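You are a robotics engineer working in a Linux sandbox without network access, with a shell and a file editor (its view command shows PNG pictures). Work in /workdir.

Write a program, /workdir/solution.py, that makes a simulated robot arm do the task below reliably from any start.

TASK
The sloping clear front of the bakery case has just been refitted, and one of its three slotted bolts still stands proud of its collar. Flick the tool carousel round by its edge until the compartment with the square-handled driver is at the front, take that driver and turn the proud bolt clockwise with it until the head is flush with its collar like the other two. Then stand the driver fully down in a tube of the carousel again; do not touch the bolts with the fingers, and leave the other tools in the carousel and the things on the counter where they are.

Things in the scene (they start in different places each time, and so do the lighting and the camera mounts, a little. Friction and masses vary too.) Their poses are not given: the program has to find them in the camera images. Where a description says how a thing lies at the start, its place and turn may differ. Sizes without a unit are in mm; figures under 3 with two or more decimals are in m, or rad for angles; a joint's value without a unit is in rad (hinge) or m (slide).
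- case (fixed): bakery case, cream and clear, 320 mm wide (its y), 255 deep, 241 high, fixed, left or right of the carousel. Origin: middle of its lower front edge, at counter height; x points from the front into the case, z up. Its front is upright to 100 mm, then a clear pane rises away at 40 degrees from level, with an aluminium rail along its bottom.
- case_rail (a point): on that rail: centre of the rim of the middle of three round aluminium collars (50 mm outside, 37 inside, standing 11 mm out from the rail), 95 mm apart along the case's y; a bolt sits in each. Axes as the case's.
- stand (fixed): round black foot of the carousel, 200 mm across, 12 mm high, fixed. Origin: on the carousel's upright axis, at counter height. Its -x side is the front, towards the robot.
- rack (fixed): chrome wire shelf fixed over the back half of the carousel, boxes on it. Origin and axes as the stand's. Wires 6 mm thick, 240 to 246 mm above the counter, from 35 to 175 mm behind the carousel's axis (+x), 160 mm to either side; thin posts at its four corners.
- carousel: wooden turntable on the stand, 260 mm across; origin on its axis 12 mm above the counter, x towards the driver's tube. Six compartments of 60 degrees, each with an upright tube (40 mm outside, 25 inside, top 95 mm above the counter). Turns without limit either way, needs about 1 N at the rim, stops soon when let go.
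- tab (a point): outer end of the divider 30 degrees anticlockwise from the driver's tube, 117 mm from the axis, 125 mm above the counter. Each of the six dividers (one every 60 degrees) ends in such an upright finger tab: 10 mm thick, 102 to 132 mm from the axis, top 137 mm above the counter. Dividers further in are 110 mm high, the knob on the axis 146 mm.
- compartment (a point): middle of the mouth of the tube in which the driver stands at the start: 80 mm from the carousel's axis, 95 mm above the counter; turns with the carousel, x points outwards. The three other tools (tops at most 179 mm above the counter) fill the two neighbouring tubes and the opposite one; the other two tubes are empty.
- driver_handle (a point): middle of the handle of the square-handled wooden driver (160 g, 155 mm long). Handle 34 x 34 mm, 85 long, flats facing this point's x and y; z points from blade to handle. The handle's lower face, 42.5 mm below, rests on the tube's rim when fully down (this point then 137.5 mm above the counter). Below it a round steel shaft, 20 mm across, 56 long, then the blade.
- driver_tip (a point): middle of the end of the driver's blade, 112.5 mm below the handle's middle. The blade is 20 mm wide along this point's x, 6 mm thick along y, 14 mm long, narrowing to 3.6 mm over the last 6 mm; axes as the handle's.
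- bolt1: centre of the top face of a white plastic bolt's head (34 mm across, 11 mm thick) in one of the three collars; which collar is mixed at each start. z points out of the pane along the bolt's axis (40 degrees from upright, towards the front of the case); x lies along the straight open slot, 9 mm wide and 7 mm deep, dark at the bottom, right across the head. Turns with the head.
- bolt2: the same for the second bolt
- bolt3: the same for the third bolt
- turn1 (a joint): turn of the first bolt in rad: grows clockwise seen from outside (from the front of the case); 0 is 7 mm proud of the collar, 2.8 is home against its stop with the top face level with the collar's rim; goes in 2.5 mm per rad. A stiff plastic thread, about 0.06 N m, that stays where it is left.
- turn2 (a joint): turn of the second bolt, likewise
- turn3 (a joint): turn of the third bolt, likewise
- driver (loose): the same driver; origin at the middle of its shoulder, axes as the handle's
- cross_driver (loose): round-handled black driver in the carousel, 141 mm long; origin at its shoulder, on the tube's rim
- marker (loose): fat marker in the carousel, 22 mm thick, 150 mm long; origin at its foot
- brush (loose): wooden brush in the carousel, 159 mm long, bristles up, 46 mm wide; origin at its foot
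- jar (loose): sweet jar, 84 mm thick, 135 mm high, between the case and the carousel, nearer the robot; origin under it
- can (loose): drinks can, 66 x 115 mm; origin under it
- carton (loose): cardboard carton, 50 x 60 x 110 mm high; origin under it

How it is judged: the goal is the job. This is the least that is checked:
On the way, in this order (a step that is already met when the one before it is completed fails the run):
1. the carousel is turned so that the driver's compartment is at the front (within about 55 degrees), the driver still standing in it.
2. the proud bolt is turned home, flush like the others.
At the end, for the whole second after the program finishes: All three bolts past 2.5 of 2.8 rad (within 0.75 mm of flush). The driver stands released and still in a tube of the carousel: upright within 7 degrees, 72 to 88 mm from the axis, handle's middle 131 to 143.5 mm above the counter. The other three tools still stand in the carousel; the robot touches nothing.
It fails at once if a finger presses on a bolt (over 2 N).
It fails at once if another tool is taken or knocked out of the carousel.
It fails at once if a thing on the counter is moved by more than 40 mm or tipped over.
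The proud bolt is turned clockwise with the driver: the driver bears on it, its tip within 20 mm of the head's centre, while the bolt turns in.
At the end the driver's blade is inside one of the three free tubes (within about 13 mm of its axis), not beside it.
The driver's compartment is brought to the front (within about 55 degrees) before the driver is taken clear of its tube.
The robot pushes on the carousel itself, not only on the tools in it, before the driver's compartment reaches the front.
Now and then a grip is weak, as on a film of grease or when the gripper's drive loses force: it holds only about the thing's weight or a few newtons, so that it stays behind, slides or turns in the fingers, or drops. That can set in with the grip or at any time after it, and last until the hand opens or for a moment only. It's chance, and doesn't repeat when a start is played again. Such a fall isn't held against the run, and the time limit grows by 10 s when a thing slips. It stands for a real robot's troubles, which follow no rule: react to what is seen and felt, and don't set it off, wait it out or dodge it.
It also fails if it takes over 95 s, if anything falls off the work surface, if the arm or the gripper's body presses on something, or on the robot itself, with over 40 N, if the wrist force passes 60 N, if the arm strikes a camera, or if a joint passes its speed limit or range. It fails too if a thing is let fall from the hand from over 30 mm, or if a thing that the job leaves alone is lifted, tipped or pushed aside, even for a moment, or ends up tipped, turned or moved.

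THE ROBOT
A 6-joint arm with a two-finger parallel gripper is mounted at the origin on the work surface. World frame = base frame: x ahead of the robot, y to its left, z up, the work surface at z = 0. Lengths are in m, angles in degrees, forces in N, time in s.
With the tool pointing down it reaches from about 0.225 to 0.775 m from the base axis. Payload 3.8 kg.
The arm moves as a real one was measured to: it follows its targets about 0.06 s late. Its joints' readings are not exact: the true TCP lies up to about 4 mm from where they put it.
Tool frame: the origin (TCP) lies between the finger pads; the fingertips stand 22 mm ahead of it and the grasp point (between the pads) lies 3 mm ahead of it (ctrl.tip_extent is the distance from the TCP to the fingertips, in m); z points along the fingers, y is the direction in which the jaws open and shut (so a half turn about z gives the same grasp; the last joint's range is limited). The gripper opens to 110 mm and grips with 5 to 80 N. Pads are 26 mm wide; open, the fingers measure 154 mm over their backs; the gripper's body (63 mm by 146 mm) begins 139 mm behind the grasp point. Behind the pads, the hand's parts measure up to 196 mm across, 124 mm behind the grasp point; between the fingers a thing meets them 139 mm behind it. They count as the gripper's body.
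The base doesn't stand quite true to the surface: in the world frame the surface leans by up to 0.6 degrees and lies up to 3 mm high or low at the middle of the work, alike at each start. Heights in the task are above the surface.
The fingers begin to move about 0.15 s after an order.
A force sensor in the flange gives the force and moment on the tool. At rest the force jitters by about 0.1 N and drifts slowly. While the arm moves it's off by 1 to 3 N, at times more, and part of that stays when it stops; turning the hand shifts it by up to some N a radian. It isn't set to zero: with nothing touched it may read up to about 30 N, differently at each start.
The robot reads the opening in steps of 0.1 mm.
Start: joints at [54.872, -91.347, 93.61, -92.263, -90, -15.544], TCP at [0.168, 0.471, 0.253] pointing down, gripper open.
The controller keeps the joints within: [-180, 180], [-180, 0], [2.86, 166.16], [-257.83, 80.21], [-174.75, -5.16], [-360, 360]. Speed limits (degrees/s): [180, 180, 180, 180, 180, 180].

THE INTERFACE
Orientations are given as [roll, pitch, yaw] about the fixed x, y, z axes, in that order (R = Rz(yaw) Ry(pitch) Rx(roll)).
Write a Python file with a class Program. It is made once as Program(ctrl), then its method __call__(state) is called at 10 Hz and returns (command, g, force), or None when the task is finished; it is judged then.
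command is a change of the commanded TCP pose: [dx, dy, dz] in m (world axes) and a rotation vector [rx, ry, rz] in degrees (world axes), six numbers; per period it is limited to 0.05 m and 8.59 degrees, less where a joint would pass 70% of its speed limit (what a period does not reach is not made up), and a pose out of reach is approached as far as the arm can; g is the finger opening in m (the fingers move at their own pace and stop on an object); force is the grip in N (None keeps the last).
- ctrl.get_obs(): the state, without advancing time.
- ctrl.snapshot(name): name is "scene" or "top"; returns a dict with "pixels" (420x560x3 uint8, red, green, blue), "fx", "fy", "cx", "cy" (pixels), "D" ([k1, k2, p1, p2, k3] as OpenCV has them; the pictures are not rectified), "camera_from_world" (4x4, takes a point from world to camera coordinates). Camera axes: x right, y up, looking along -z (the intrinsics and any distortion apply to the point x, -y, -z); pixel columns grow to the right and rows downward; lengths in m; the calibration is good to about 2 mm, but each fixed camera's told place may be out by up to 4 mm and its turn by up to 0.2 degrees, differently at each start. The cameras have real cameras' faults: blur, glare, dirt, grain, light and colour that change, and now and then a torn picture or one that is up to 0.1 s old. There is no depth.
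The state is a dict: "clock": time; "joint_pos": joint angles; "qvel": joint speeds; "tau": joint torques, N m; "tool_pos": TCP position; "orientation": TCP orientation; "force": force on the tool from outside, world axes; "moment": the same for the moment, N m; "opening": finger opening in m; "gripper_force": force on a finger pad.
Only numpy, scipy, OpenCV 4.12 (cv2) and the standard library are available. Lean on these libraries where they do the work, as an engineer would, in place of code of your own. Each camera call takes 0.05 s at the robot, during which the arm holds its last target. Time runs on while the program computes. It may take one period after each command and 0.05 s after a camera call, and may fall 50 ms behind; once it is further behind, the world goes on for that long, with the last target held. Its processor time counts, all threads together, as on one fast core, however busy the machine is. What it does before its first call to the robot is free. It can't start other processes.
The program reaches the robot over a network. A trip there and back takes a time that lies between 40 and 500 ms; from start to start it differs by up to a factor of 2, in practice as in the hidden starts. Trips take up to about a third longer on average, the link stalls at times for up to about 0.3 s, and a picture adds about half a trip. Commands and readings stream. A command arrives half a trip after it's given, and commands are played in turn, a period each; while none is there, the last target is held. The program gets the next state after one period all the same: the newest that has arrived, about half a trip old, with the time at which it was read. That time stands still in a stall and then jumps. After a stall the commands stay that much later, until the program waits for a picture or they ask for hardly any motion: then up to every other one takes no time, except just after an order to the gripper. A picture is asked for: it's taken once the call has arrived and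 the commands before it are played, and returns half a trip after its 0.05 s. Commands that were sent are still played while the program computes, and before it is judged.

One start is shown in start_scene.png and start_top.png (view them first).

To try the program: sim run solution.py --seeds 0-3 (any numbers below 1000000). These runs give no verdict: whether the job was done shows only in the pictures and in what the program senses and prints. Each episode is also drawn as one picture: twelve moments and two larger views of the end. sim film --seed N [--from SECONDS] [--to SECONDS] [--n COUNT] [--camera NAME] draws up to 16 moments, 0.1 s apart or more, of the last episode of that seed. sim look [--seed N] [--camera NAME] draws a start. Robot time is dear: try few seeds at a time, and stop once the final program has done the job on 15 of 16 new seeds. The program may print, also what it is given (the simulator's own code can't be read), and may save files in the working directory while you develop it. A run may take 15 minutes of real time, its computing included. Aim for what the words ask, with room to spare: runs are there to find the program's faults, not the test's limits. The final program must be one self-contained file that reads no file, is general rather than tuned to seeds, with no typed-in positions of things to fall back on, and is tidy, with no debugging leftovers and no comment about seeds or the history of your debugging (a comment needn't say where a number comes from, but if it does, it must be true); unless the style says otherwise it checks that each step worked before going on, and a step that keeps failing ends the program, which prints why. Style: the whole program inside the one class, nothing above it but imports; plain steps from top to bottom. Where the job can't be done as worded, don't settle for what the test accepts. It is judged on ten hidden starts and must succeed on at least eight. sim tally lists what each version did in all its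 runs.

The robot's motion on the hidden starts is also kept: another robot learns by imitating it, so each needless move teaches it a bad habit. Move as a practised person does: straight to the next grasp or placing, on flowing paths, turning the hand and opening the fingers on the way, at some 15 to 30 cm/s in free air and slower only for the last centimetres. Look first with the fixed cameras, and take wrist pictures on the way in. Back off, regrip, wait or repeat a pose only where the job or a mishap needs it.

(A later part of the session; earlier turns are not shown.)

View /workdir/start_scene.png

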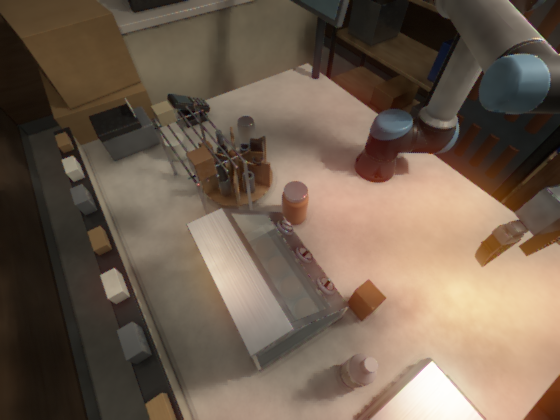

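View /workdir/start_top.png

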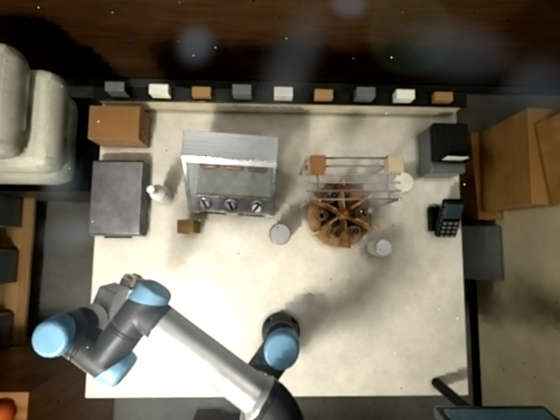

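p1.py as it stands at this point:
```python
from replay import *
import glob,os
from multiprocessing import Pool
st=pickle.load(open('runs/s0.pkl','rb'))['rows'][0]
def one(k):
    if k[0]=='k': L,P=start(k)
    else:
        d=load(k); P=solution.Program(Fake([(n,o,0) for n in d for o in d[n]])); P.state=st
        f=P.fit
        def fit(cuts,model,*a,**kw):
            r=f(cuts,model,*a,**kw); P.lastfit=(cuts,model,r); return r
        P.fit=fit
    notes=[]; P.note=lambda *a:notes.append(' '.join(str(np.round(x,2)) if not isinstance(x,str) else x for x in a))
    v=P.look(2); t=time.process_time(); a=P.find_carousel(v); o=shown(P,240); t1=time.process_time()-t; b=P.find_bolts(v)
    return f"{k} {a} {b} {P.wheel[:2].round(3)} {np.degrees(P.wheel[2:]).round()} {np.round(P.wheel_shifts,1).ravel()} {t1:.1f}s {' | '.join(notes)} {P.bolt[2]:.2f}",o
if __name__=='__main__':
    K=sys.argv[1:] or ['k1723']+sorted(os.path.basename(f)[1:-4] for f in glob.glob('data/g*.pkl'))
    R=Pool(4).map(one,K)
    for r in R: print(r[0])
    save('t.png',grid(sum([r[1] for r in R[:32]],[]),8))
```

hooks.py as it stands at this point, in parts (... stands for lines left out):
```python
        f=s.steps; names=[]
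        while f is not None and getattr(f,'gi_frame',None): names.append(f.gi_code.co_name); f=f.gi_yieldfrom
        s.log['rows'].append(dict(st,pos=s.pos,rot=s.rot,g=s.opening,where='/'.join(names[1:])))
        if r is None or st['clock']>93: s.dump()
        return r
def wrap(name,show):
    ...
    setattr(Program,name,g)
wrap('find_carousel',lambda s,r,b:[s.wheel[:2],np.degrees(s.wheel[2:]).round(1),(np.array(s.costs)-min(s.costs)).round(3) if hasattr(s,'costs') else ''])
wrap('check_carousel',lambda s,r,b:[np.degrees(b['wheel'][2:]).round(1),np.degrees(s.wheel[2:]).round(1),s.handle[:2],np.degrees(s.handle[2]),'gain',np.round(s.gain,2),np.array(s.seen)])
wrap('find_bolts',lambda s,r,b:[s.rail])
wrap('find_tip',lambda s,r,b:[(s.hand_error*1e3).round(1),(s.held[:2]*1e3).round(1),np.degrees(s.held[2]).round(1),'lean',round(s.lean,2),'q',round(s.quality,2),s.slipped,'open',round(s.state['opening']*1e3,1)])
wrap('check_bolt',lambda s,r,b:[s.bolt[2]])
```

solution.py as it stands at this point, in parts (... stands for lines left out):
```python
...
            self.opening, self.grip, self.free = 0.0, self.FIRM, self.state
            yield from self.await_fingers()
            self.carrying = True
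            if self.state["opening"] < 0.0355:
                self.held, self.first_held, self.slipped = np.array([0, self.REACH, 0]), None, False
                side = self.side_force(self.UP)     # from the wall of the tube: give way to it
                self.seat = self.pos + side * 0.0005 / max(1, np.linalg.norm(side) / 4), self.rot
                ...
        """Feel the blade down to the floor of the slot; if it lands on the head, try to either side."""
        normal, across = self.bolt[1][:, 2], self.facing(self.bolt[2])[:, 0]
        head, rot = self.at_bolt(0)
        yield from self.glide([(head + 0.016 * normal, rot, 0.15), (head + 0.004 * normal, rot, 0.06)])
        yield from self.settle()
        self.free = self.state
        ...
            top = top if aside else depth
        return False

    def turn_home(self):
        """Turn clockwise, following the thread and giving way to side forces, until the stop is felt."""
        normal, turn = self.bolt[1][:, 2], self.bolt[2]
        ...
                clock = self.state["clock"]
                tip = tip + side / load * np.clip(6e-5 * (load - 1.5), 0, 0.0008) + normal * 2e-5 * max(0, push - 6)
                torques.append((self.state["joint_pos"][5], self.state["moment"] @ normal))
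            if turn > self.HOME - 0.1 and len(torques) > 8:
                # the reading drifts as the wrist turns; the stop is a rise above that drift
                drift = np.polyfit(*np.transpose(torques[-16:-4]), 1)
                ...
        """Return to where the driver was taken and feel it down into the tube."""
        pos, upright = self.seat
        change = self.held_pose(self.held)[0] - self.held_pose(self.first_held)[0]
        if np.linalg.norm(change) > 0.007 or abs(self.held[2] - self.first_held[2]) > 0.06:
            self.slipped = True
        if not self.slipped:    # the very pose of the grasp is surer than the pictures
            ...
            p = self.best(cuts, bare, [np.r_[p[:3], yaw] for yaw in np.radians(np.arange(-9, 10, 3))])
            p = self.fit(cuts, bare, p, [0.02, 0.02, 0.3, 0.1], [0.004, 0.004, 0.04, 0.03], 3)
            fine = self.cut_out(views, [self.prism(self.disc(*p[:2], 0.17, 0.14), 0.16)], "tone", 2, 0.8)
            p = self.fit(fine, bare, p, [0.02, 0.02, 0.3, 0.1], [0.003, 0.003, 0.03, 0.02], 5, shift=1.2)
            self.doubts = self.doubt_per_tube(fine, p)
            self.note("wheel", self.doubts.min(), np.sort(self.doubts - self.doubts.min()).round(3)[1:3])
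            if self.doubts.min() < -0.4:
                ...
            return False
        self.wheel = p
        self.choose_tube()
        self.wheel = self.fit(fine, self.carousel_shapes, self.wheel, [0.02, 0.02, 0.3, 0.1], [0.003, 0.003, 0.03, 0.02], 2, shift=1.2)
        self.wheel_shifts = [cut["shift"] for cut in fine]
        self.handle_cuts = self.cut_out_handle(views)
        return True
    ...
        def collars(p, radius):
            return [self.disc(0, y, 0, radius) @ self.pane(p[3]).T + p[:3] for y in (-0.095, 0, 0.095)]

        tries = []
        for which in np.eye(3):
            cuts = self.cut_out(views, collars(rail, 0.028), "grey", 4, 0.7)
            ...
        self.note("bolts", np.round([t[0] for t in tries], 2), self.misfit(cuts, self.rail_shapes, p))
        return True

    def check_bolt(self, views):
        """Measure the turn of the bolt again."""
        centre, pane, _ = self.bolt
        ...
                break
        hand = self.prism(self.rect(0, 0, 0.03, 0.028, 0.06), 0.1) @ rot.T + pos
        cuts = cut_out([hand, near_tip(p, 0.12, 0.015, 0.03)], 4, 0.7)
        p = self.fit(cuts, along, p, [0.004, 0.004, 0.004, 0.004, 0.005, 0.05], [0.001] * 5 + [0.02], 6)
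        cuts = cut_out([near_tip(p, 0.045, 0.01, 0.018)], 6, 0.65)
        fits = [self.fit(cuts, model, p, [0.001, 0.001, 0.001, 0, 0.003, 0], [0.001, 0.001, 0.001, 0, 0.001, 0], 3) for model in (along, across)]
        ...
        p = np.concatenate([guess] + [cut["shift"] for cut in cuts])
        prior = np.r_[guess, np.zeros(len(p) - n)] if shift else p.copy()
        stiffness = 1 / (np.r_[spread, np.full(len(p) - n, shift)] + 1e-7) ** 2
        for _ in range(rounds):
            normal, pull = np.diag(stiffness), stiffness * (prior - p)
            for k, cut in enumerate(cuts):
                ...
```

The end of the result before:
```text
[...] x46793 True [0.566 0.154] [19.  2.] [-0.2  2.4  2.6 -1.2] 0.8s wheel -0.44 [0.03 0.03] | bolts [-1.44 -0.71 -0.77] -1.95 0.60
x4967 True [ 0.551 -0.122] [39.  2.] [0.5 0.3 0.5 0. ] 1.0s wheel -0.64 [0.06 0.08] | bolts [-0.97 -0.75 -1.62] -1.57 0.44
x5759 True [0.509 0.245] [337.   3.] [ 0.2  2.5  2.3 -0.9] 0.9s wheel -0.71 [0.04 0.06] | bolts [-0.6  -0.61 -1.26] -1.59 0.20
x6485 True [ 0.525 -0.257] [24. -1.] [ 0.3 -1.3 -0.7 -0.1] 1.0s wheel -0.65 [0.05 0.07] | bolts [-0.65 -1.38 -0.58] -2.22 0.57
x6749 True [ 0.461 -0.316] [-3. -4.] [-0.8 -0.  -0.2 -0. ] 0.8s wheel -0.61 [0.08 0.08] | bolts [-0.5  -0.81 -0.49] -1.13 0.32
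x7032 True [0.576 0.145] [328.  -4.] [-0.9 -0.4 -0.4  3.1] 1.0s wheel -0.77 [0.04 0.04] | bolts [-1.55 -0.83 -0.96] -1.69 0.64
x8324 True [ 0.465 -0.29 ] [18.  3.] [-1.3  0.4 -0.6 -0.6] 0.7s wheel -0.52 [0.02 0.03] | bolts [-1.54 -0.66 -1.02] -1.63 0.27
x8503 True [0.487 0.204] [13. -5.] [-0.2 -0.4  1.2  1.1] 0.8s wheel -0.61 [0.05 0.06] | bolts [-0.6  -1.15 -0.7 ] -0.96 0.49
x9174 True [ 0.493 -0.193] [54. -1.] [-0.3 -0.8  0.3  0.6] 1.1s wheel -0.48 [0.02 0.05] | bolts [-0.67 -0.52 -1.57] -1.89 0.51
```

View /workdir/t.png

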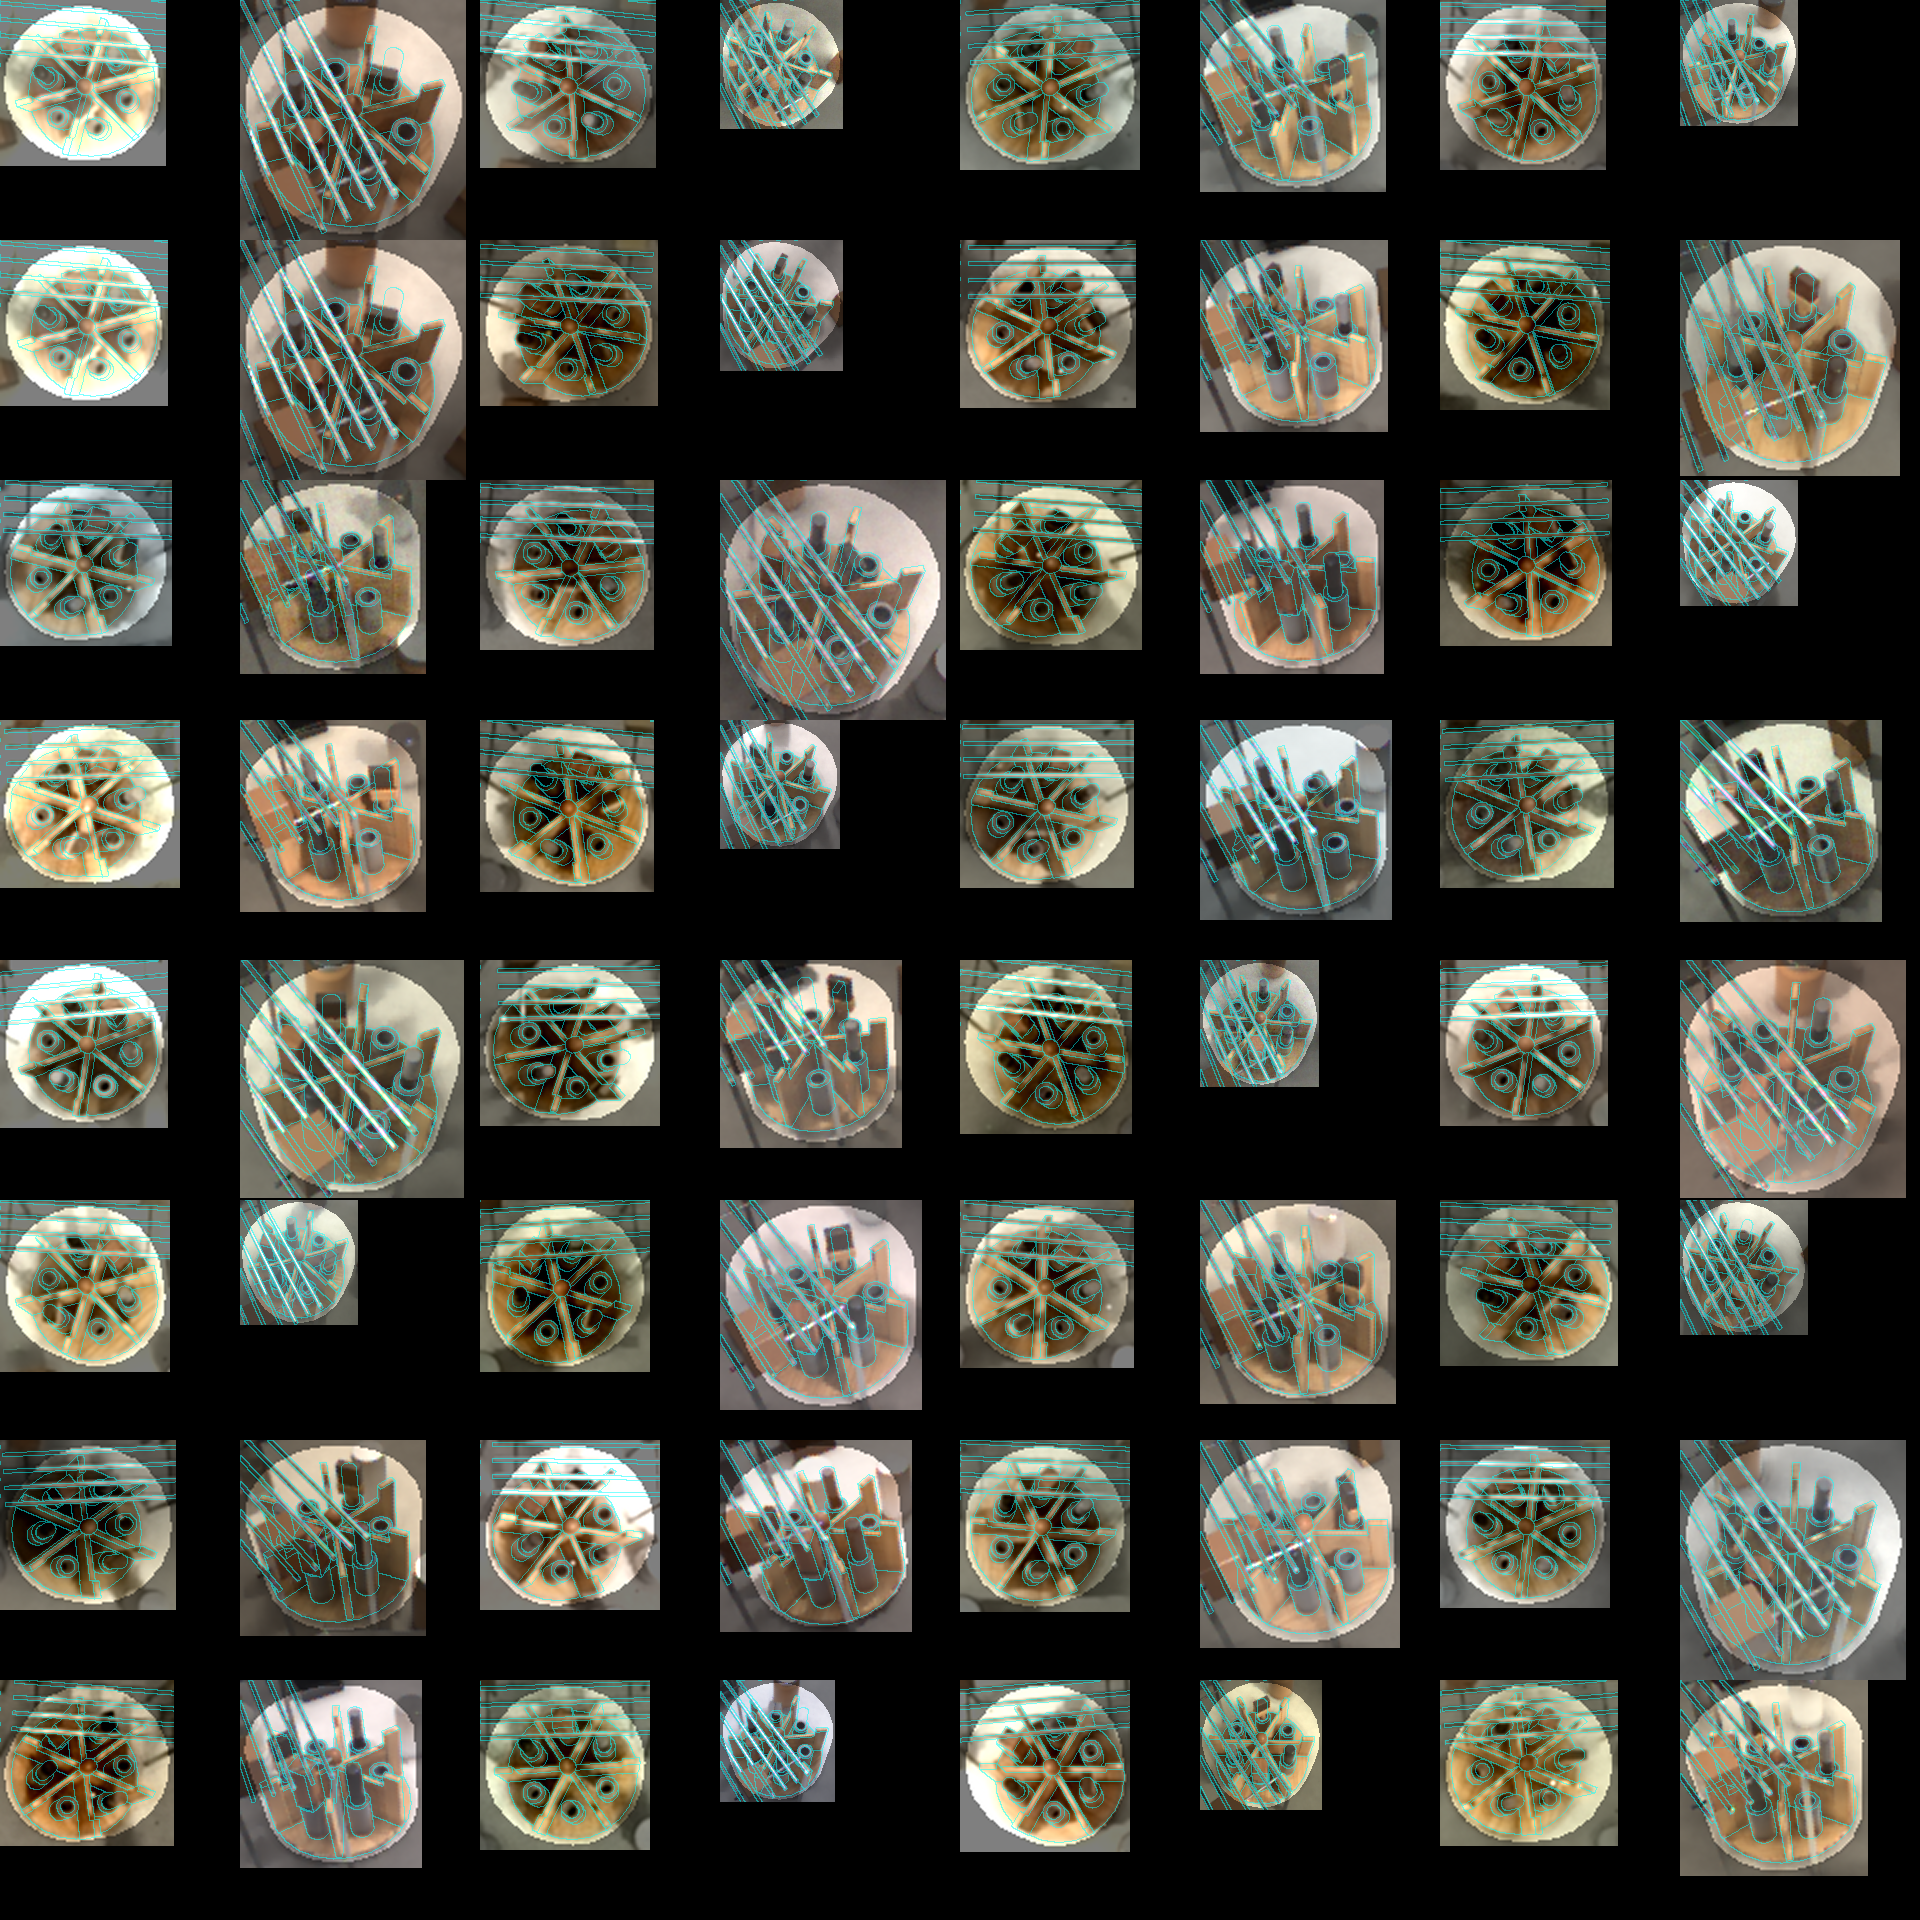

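```bash
cd /workdir; python3 - <<'E'
s=open('solution.py').read()
def rep(a,b,n=1):
    global s
    assert s.count(a)>=1,a
    s=s.replace(a,b)
def between(a,b,new):
    global s
    i=s.index(a); j=s.index(b,i); s=s[:i]+new+s[j:]
rep('''            p = self.fit(fine, bare, p, [0.02, 0.02, 0.3, 0.1], [0.003, 0.003, 0.03, 0.02], 5, shift=1.2)
''','''            p = self.fit(fine, bare, p, [0, 0, 0.3, 0.1], [0, 0, 0.03, 0.02], 6, slide=True)
            p[:2] += self.recentre(fine, np.r_[p[:2], 0.1])
''')
rep('''        self.wheel = self.fit(fine, self.carousel_shapes, self.wheel, [0.02, 0.02, 0.3, 0.1], [0.003, 0.003, 0.03, 0.02], 2, shift=1.2)
''','''        self.wheel = self.fit(fine, self.carousel_shapes, self.wheel, [0, 0, 0.3, 0.1], [0, 0, 0.03, 0.02], 2, slide=True)
        self.wheel[:2] += self.recentre(fine, np.r_[p[:2], 0.1])
''')
between('        tries = []','    def check_bolt','''        p = np.r_[rail, np.full(3, self.HOME)]
        cuts = self.cut_out(views, collars(p, 0.03), "grey", 3, 0.9)
        for cut in cuts:
            shifts = [np.array([u, v]) for u in np.linspace(-3, 3, 5) for v in np.linspace(-3, 3, 5)]
            cut["shift"] = min(shifts, key=lambda shift: self.misfit([dict(cut, shift=shift)], self.rail_shapes, p))
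        p = self.fit(cuts, self.rail_shapes, p, [0, 0, 0, 0.05, 0, 0, 0], [0, 0, 0, 0.01, 0, 0, 0], 3, slide=True)
        p = self.best(cuts, self.rail_shapes, [np.r_[p[:4], np.where(which, turn, self.HOME)]
                                               for which in np.eye(3) for turn in (0.1, 0.4, 0.7, 1.1, 1.6)])
        which = p[4:] < self.HOME
        for radius, channel in ((0.027, "grey"), (0.024, "light")):
            p[:2] += self.recentre(cuts, p[:3])
            cuts = self.cut_out(views, collars(p, radius), channel, 5, 0.65, [cut["shift"] for cut in cuts])
            p = self.fit(cuts, self.rail_shapes, p, np.r_[0, 0, 0, 0.05, 0.3 * which], np.r_[0, 0, 0, 0.01, 0.1 * which], 5, slide=True)
        self.rail_shifts, pane = [cut["shift"] for cut in cuts], self.pane(p[3])
        self.bolt = [p[:3] + (which.argmax() - 1) * 0.095 * pane[:, 1], pane, p[4:][which][0]]
        self.note("bolts", which.argmax(), p[:2], np.ravel(self.rail_shifts).round(1), [round(self.misfit([c], self.rail_shapes, p), 2) for c in cuts])
        return self.misfit(cuts, self.rail_shapes, p) < -0.5

''')
between('    def fit(','XXXX' if False else '        for _ in range(rounds):','''    def recentre(self, cuts, point):
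        """The move of the point over the counter that best explains the cameras' shifts; takes it out of the shifts."""
        slopes = [(self.project(cut, point + 0.01 * np.eye(3)[:2]) - self.project(cut, point)).T / 0.01 for cut in cuts]
        move = np.linalg.lstsq(np.concatenate(slopes), np.concatenate([cut["shift"] for cut in cuts]), rcond=None)[0]
        for cut, slope in zip(cuts, slopes):
            cut["shift"] = cut["shift"] - slope @ move
        return move

    def fit(self, cuts, model, guess, spread, steps, rounds, slide=False):
        """Robust Gauss-Newton on the parameters that have a step; with slide, also on each camera's shift in pixels."""
        n = len(guess)
        p = prior = np.concatenate([guess] + [cut["shift"] for cut in cuts])
        stiffness = 1 / (np.r_[spread, np.full(len(p) - n, 2.0)] + 1e-7) ** 2
''')
rep('                if shift:\n','                if slide:\n')
# touch logic
between('        yield from self.glide([(head + 0.016','    def turn_home','''        yield from self.glide([(head + 0.016 * normal, rot, 0.15), (head + 0.005 * normal, rot, 0.06)])
        yield from self.settle()
        self.free = self.state
        top = None
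        for aside in (0, 0.0035, -0.0035, 0.007, -0.007):
            if aside:
                yield from self.glide([(self.pos + 0.0015 * normal, rot, 0.04), (head + aside * across + (0.0015 - top) * normal, rot, 0.04)])
                yield self.step(self.pos)
                wall = self.side_force(normal) @ across
                self.note("wall", wall)
                if abs(wall) > 2.5:     # it was in the slot after all
                    yield from self.glide([(self.pos + np.sign(wall) * 0.002 * across + wall * 0.0002 * across - 0.0015 * normal, rot, 0.04)])
                    return True
            touched = yield from self.press(head + aside * across - 0.013 * normal, 0.0018, 6)
            depth = (head - self.pos) @ normal
            self.note("slot", aside, depth, touched)
            if not touched:             # the driver gives way in the fingers
                self.slipped = True
                return False
            if depth > 0.003 + (top or 0):
                return True
            top = depth if top is None else top
        return False

''')
rep('if turn > self.HOME - 0.1 and','if turn > self.HOME + 0.14 and')
rep('np.linalg.norm(change) > 0.007 or','abs(change[0]) > 0.007 or abs(change[2]) > 0.01 or')
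rep('[0.004, 0.004, 0.004, 0.004, 0.005, 0.05]','[0.004, 0.004, 0.004, 0.003, 0.0025, 0.04]')
rep('''            if self.state["opening"] < 0.0355:
''','''            if 0.024 < self.state["opening"] < 0.0303:
                raise self.Failed("the thing in the fingers is not the square handle")
            if self.state["opening"] < 0.0355:
''')
open('solution.py','w').write(s)
h=open('hooks.py').read()
h=h.replace("wrap('find_bolts',lambda s,r,b:[s.rail])","wrap('find_bolts',lambda s,r,b:[s.bolt[0],s.bolt[2]])").replace("if r is None or st['clock']>93","if r is None or 93<st['clock']<93.15")
open('hooks.py','w').write(h)
E
OMP_NUM_THREADS=1 python3 p1.py | cut -d' ' -f1-  | sed 's/np.float32//g'
```

```text
k1723 True True [0.505 0.16 ] [14. -5.] [ 0.1  0.3 -0.2  0.2] 1.0s wheel -0.62 [0.03 0.05] | bolts 2 [ 0.53 -0.27] [-0.2  0.5 -0.4  0. ] [-0.61 -0.67] 0.13
0 True True [0.485 0.269] [36. -6.] [-0.6 -0.2 -0.1 -0.4] 1.2s wheel -0.6 [0.06 0.07] | bolts 1 [ 0.52 -0.15] [-0.4 -0.  -0.2 -0.3] [-1.19 -0.67] 0.22
1 True True [ 0.532 -0.265] [324.   5.] [-0.5  1.  -1.  -0. ] 1.0s wheel -0.68 [0.06 0.08] | bolts 1 [0.56 0.19] [ 1.4 -0.  -0.6  1.9] [-0.23 -0.72] 0.43
10 True True [0.574 0.139] [316.  -4.] [ 0.1  0.6 -0.4  0.3] 1.2s wheel -0.67 [0.05 0.06] | bolts 1 [ 0.57 -0.3 ] [ 0.7 -1.7  2.6  0.2] [-1.36 -0.01] 0.44
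11 True True [0.505 0.16 ] [14. -5.] [ 0.1  0.3 -0.2  0.2] 1.1s wheel -0.65 [0.03 0.05] | bolts 2 [ 0.53 -0.27] [-0.2  0.5 -0.4  0. ] [-0.68 -0.68] 0.11
2 True True [0.487 0.27 ] [49. -5.] [-0.3  0.4 -0.4  0. ] 1.2s wheel -0.72 [0.04 0.05] | bolts 1 [ 0.49 -0.18] [-0.7  1.  -1.  -0.3] [-0.82 -0.65] 0.19
3 True True [ 0.553 -0.264] [336.   1.] [ 0.1  0.1 -0.1  0.2] 1.0s wheel -0.66 [0.07 0.08] | bolts 1 [0.58 0.18] [-2.  -0.3 -0.8 -1.3] [-0.32 -0.87] 0.63
4 True True [0.508 0.098] [49. -4.] [ 0.2 -0.9  0.7 -0.2] 1.2s wheel -0.7 [0.04 0.06] | bolts 1 [ 0.55 -0.33] [ 0.2 -0.7  0.6 -0. ] [-1.06 -0.89] 0.43
5 True True [ 0.524 -0.214] [345.  -3.] [-0.7  0.4 -0.6 -0.5] 0.8s wheel -0.52 [0.05 0.07] | bolts 0 [0.59 0.24] [-0.5 -0.1 -0.3 -0.2] [-1.07 -1.01] 0.44
6 True True [0.479 0.181] [307.  -1.] [-0.3  0.1 -0.2 -0.2] 1.1s wheel -0.62 [0.04 0.04] | bolts 2 [ 0.52 -0.25] [ 0.2 -0.6 -1.1 -0.3] [-0.95 -0.59] 0.10
7 True True [ 0.473 -0.283] [53. -3.] [ 0.1 -1.1  0.9 -0.6] 1.0s wheel -0.71 [0.05 0.1 ] | bolts 1 [0.51 0.16] [ 0.3 -1.3  0.8 -0.3] [-1.08 -0.75] 0.15
8 True True [0.484 0.233] [335.   3.] [-0.5  0.  -0.2 -0.3] 1.2s wheel -0.68 [0.04 0.04] | bolts 1 [ 0.53 -0.23] [1.1 0.  0.5 1.3] [-0.84 -0.34] 0.32
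9 True True [ 0.508 -0.273] [342.   4.] [-0.3 -0.6  0.3 -0.7] 1.0s wheel -0.52 [0.04 0.05] | bolts 0 [0.54 0.15] [-0.4 -0.9  0.4 -0.7] [-0.53 -0.76] 0.36
x10243 True True [0.543 0.217] [340.  -4.] [-0.3  0.7 -0.5  0.1] 1.2s wheel -0.63 [0.04 0.06] | bolts 1 [ 0.54 -0.22] [0.9 0.3 0.2 1.2] [-1.38 -0.39] 0.28
x10919 True True [ 0.556 -0.192] [349.   1.] [-0.   0.5 -0.4  0.2] 1.0s wheel -0.53 [0.04 0.05] | bolts 2 [0.61 0.23] [ 0.3  0.3 -0.1  0.2] [-1.39 -1.05] 0.19
x1154 True True [ 0.544 -0.218] [338.   3.] [ 0.5 -0.2  0.4  0.4] 1.0s wheel -0.53 [0.06 0.06] | bolts 0 [0.6  0.22] [ 0.7 -0.3  0.3  0.3] [-1.14 -0.9 ] 0.55
x12170 True True [0.509 0.126] [322.   5.] [ 0.2 -0.3  0.3 -0. ] 0.8s wheel -0.83 [0.07 0.08] | bolts 1 [ 0.54 -0.34] [ 1.  -1.2  1.1  0.8] [-0.94 -0.23] 0.53
x12237 True True [ 0.491 -0.331] [310.   1.] [-0.7  0.  -0.3 -0.9] 1.0s wheel -0.61 [0.03 0.05] | bolts 0 [0.52 0.13] [-0.8 -0.2 -0.4 -0.5] [-0.85 -0.62] 0.53
x13146 True True [0.588 0.19 ] [52. -5.] [0.8 0.1 0.2 0.5] 1.2s wheel -0.67 [0.04 0.06] | bolts 0 [ 0.62 -0.25] [ 0.3 -0.1  0.3  0.2] [-1.49 -0.61] 0.12
x13606 True True [0.485 0.115] [22.  2.] [-0.9  0.3 -0.5 -0.5] 1.1s wheel -0.63 [0.05 0.06] | bolts 1 [ 0.49 -0.32] [-0.8  0.3 -0.6 -0.7] [-0.87 -0.45] 0.60
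x14387 True True [0.581 0.179] [313.  -4.] [-1.2 -0.4 -0.2 -0.9] 0.9s wheel -0.58 [0.04 0.05] | bolts 1 [ 0.59 -0.29] [-1.  -0.1 -0.3 -1.1] [-0.87 -0.66] 0.62
x1519 True True [ 0.584 -0.1  ] [44.  5.] [-0.7  0.5 -0.7 -0.5] 0.7s wheel -0.61 [0.04 0.07] | bolts 0 [0.57 0.32] [-0.8  0.4 -0.5 -0.2] [-1.33 -1.02] 0.21
x15325 True True [ 0.515 -0.152] [328.  -4.] [ 0.6  0.5 -0.1  0.9] 0.9s wheel -0.6 [0.05 0.07] | bolts 2 [0.55 0.3 ] [ 0.6  0.4 -0.   0.5] [-1.13 -0.82] 0.19
x17277 True True [0.541 0.289] [46. -4.] [0.7 0.1 0.2 0.4] 0.9s wheel -0.75 [0.07 0.08] | bolts 0 [ 0.54 -0.14] [0.4 0.2 0.2 0.5] [-0.79 -0.64] 0.15
x17537 True True [ 0.481 -0.207] [38.  5.] [-1.   0.5 -0.9 -0.8] 1.0s wheel -0.58 [0.05 0.05] | bolts 2 [0.49 0.22] [-1.4  0.5 -0.8 -0.7] [-1.45 -0.9 ] 0.36
x18770 True True [ 0.564 -0.282] [51. -2.] [ 1.2 -0.3  0.8  1.3] 1.0s wheel -0.57 [0.04 0.09] | bolts 1 [0.59 0.19] [ 1.7 -0.4  0.9  0.9] [-1.04 -0.88] 0.27
x19972 True True [ 0.574 -0.129] [-4. -1.] [-0.5 -0.6  0.2 -0.8] 1.0s wheel -0.63 [0.07 0.08] | bolts 2 [0.58 0.3 ] [-0.7 -1.1  0.3 -0.7] [-1.21 -1.  ] 0.27
x20905 True True [0.515 0.122] [23. -1.] [-0.9 -0.2 -0.2 -0.8] 1.2s wheel -0.63 [0.04 0.06] | bolts 1 [ 0.57 -0.31] [-0.6 -0.1 -0.3 -0.7] [-0.86 -0.55] 0.66
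x22738 True True [ 0.544 -0.28 ] [35. -6.] [ 0.4  1.  -0.6  0.9] 1.0s wheel -0.64 [0.04 0.08] | bolts 1 [0.59 0.17] [ 0.5  1.2 -0.5  0.7] [-0.89 -0.92] 0.33
x23835 True True [0.526 0.123] [4. 2.] [ 0.4 -0.2  0.2  0.2] 1.2s wheel -0.57 [0.03 0.04] | bolts 2 [ 0.54 -0.3 ] [ 0.  -0.   0.2 -0. ] [-0.94 -0.49] 0.55
x24029 True True [0.599 0.202] [60.  6.] [1.4 0.5 0.2 1. ] 1.3s wheel -0.73 [0.07 0.1 ] | bolts 1 [ 0.6  -0.24] [ 2.4 -0.5  0.8  2.8] [-1.08 -0.24] 0.06
x26642 True True [ 0.507 -0.234] [336.   4.] [-0.5 -0.9  0.5 -1. ] 1.0s wheel -0.58 [0.02 0.04] | bolts 0 [0.5  0.22] [-1.7 -0.9 -0.1 -1.4] [-0.69 -0.69] 0.53
x27258 True True [ 0.449 -0.261] [45. -4.] [-0.7 -0.9  0.4 -1.3] 0.9s wheel -0.61 [0.04 0.07] | bolts 2 [0.5  0.15] [-1.  -1.   0.1 -1.1] [-1.08 -0.76] 0.08
x2869 True True [ 0.484 -0.271] [353.   0.] [ 0.2  0.6 -0.4  0.6] 1.0s wheel -0.65 [0.05 0.07] | bolts 1 [0.54 0.16] [-0.   0.4 -0.7  0.6] [-0.95 -0.86] 0.49
x3188 True True [0.48  0.167] [310.  -3.] [-0.4  1.  -0.8  0.2] 1.1s wheel -0.64 [0.01 0.03] | bolts 1 [ 0.5  -0.28] [ 0.7  1.1 -1.1  1.7] [-0.8  -0.28] 0.12
x32419 True True [0.503 0.202] [17. -1.] [-1.2 -0.5 -0.2 -1. ] 1.2s wheel -0.63 [0.02 0.03] | bolts 1 [ 0.51 -0.24] [-0.7 -0.2 -0.2 -0.9] [-0.94 -0.6 ] 0.20
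x33829 True True [0.549 0.233] [38.  2.] [ 0.2 -1.3  0.8 -0.4] 1.2s wheel -0.66 [0.05 0.05] | bolts 2 [ 0.59 -0.18] [ 0.1 -0.8  0.7 -0.2] [-1.21 -0.77] 0.20
x3450 True True [0.523 0.211] [46. -2.] [-0.1 -1.2  0.7 -0.6] 1.2s wheel -0.68 [0.05 0.08] | bolts 2 [ 0.57 -0.24] [-0.9 -1.3 -0.8 -2. ] [-1.06 -0.19] 0.45
x3537 True True [0.489 0.208] [339.   2.] [ 0.4 -1.1  0.8 -0.2] 1.1s wheel -0.55 [0.05 0.05] | bolts 2 [ 0.53 -0.23] [ 1.1 -3.2  4.5 -1.2] [-1.24 -0.11] 0.42
x36556 True True [0.567 0.188] [12. -2.] [ 0.2 -0.1  0.1  0.1] 1.2s wheel -0.41 [0.05 0.05] | bolts 1 [ 0.6  -0.27] [-0.1 -0.2  0.2 -0.1] [-0.74 -0.36] 0.15
x37207 True True [ 0.526 -0.252] [22.  3.] [ 1.  -0.9  1.2  0.7] 0.7s wheel -0.56 [0.04 0.05] | bolts 1 [0.56 0.19] [ 1.  -1.1  0.9  0.3] [-1.09 -0.64] 0.17
x38006 True True [0.518 0.336] [33.  1.] [-0.6 -0.2 -0.1 -0.4] 1.2s wheel -0.69 [0.06 0.06] | bolts 1 [ 0.51 -0.12] [ 0.  -2.9  0.6 -2.7] [-1.11 -0.09] 0.17
x38424 True True [0.478 0.184] [355.   0.] [-1.4 -1.5  0.5 -1.5] 0.9s wheel -0.9 [0.04 0.06] | bolts 0 [ 0.49 -0.28] [ 0.1 -1.   0.1 -0.3] [-0.88 -0.33] 0.13
x39127 True True [0.507 0.247] [12. -3.] [-0.1 -0.4  0.2 -0.2] 1.2s wheel -0.9 [0.07 0.08] | bolts 2 [ 0.54 -0.18] [-0.6 -1.6 -1.4 -1.9] [-1.33 -0.26] 0.09
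x39479 True True [0.533 0.148] [15.  5.] [-0.4 -1.3  0.7 -0.8] 1.2s wheel -0.58 [0.03 0.04] | bolts 1 [ 0.57 -0.28] [-0.4 -1.   0.8 -0.9] [-0.88 -0.59] 0.49
x4034 True True [0.465 0.277] [342.   5.] [-0.4 -1.2  0.5 -0.8] 1.2s wheel -0.69 [0.05 0.05] | bolts 0 [ 0.5  -0.17] [ 1.  -1.6  1.5 -0.2] [-1.05 -0.19] 0.44
x41737 True True [ 0.502 -0.247] [34.  5.] [-0.1 -0.5  0.4 -0.4] 0.9s wheel -0.59 [0.04 0.07] | bolts 0 [0.49 0.21] [ 0.1 -0.6  0.4 -0.2] [-0.82 -0.74] 0.58
x42182 True True [0.492 0.321] [26.  1.] [0.8 0.  0.3 0.5] 1.4s wheel -0.62 [0.04 0.05] | bolts 2 [ 0.51 -0.1 ] [2.  0.  1.5 2.7] [-0.58 -0.08] 0.52
x4257 True True [0.503 0.157] [330.  -4.] [-0.  0. -0. -0.] 1.2s wheel -0.66 [0.04 0.06] | bolts 0 [ 0.49 -0.28] [-0.1  0.1 -0.1 -0. ] [-1.04 -0.81] 0.55
x43942 True True [0.525 0.133] [341.  -2.] [ 0.6 -1.2  1.  -0.1] 0.9s wheel -0.73 [0.02 0.05] | bolts 2 [ 0.52 -0.33] [ 1.5 -1.7  0.9  1.3] [-0.76 -0.22] 0.67
x44165 True True [0.483 0.117] [319.  -6.] [-1.2  0.4 -0.7 -0.7] 0.9s wheel -0.66 [0.02 0.04] | bolts 2 [ 0.51 -0.34] [-0.5  1.4 -1.6  0.5] [-1.07 -0.39] 0.39
x46471 True True [0.547 0.296] [57.  5.] [-1.3 -0.  -0.5 -0.7] 0.9s wheel -0.8 [0.08 0.08] | bolts 0 [ 0.59 -0.15] [ 0.3 -0.5  0.1  0.8] [-1.11 -0.33] 0.35
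x46793 True True [0.558 0.155] [19.  2.] [-0.1  0.3 -0.2  0.1] 1.0s wheel -0.44 [0.03 0.03] | bolts 0 [ 0.59 -0.29] [ 1.  -0.6  0.5  1.2] [-1.48 -0.31] 0.59
x4967 True True [ 0.55  -0.122] [39.  2.] [ 0.4 -0.1  0.2  0.4] 0.9s wheel -0.64 [0.06 0.08] | bolts 2 [0.58 0.31] [ 0.8 -0.2  0.2  0.4] [-0.68 -0.81] 0.45
x5759 True True [0.503 0.246] [337.   3.] [ 0.4  0.7 -0.2  0.5] 1.0s wheel -0.72 [0.05 0.06] | bolts 2 [ 0.52 -0.21] [ 0.3  0.1 -0.8  0.4] [-0.95 -0.65] 0.21
x6485 True True [ 0.528 -0.259] [24. -1.] [ 0.  -0.4  0.3 -0.2] 0.8s wheel -0.65 [0.05 0.07] | bolts 1 [0.55 0.19] [-1.8 -0.5 -0.4 -1.4] [-0.38 -0.89] 0.61
x6749 True True [ 0.462 -0.315] [-3. -4.] [-0.4  0.1 -0.3 -0.4] 0.9s wheel -0.61 [0.08 0.08] | bolts 1 [0.51 0.16] [-0.5 -0.4 -0.3 -0.1] [-0.58 -0.56] 0.33
x7032 True True [0.58 0.15] [328.  -3.] [ 0.6  0.6 -0.1  0.6] 1.2s wheel -0.77 [0.05 0.05] | bolts 0 [ 0.6  -0.29] [ 0.4  0.6 -0.3  0.8] [-0.97 -0.7 ] 0.63
x8324 True True [ 0.466 -0.289] [18.  3.] [-0.9  0.5 -0.8 -0.9] 1.0s wheel -0.52 [0.02 0.03] | bolts 0 [0.53 0.17] [-1.   0.1 -0.4 -0.6] [-0.76 -0.86] 0.26
x8503 True True [0.487 0.208] [13. -5.] [ 0.7 -0.4  0.5  0.2] 1.2s wheel -0.61 [0.05 0.06] | bolts 1 [ 0.54 -0.25] [ 1.5 -0.3  0.3  1.7] [-0.73 -0.17] 0.48
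x9174 True True [ 0.495 -0.191] [54. -1.] [ 0.2 -0.4  0.4  0.1] 0.8s wheel -0.48 [0.02 0.05] | bolts 2 [0.55 0.25] [-0.2 -0.7  0.3 -0.3] [-1.06 -0.81] 0.51
```

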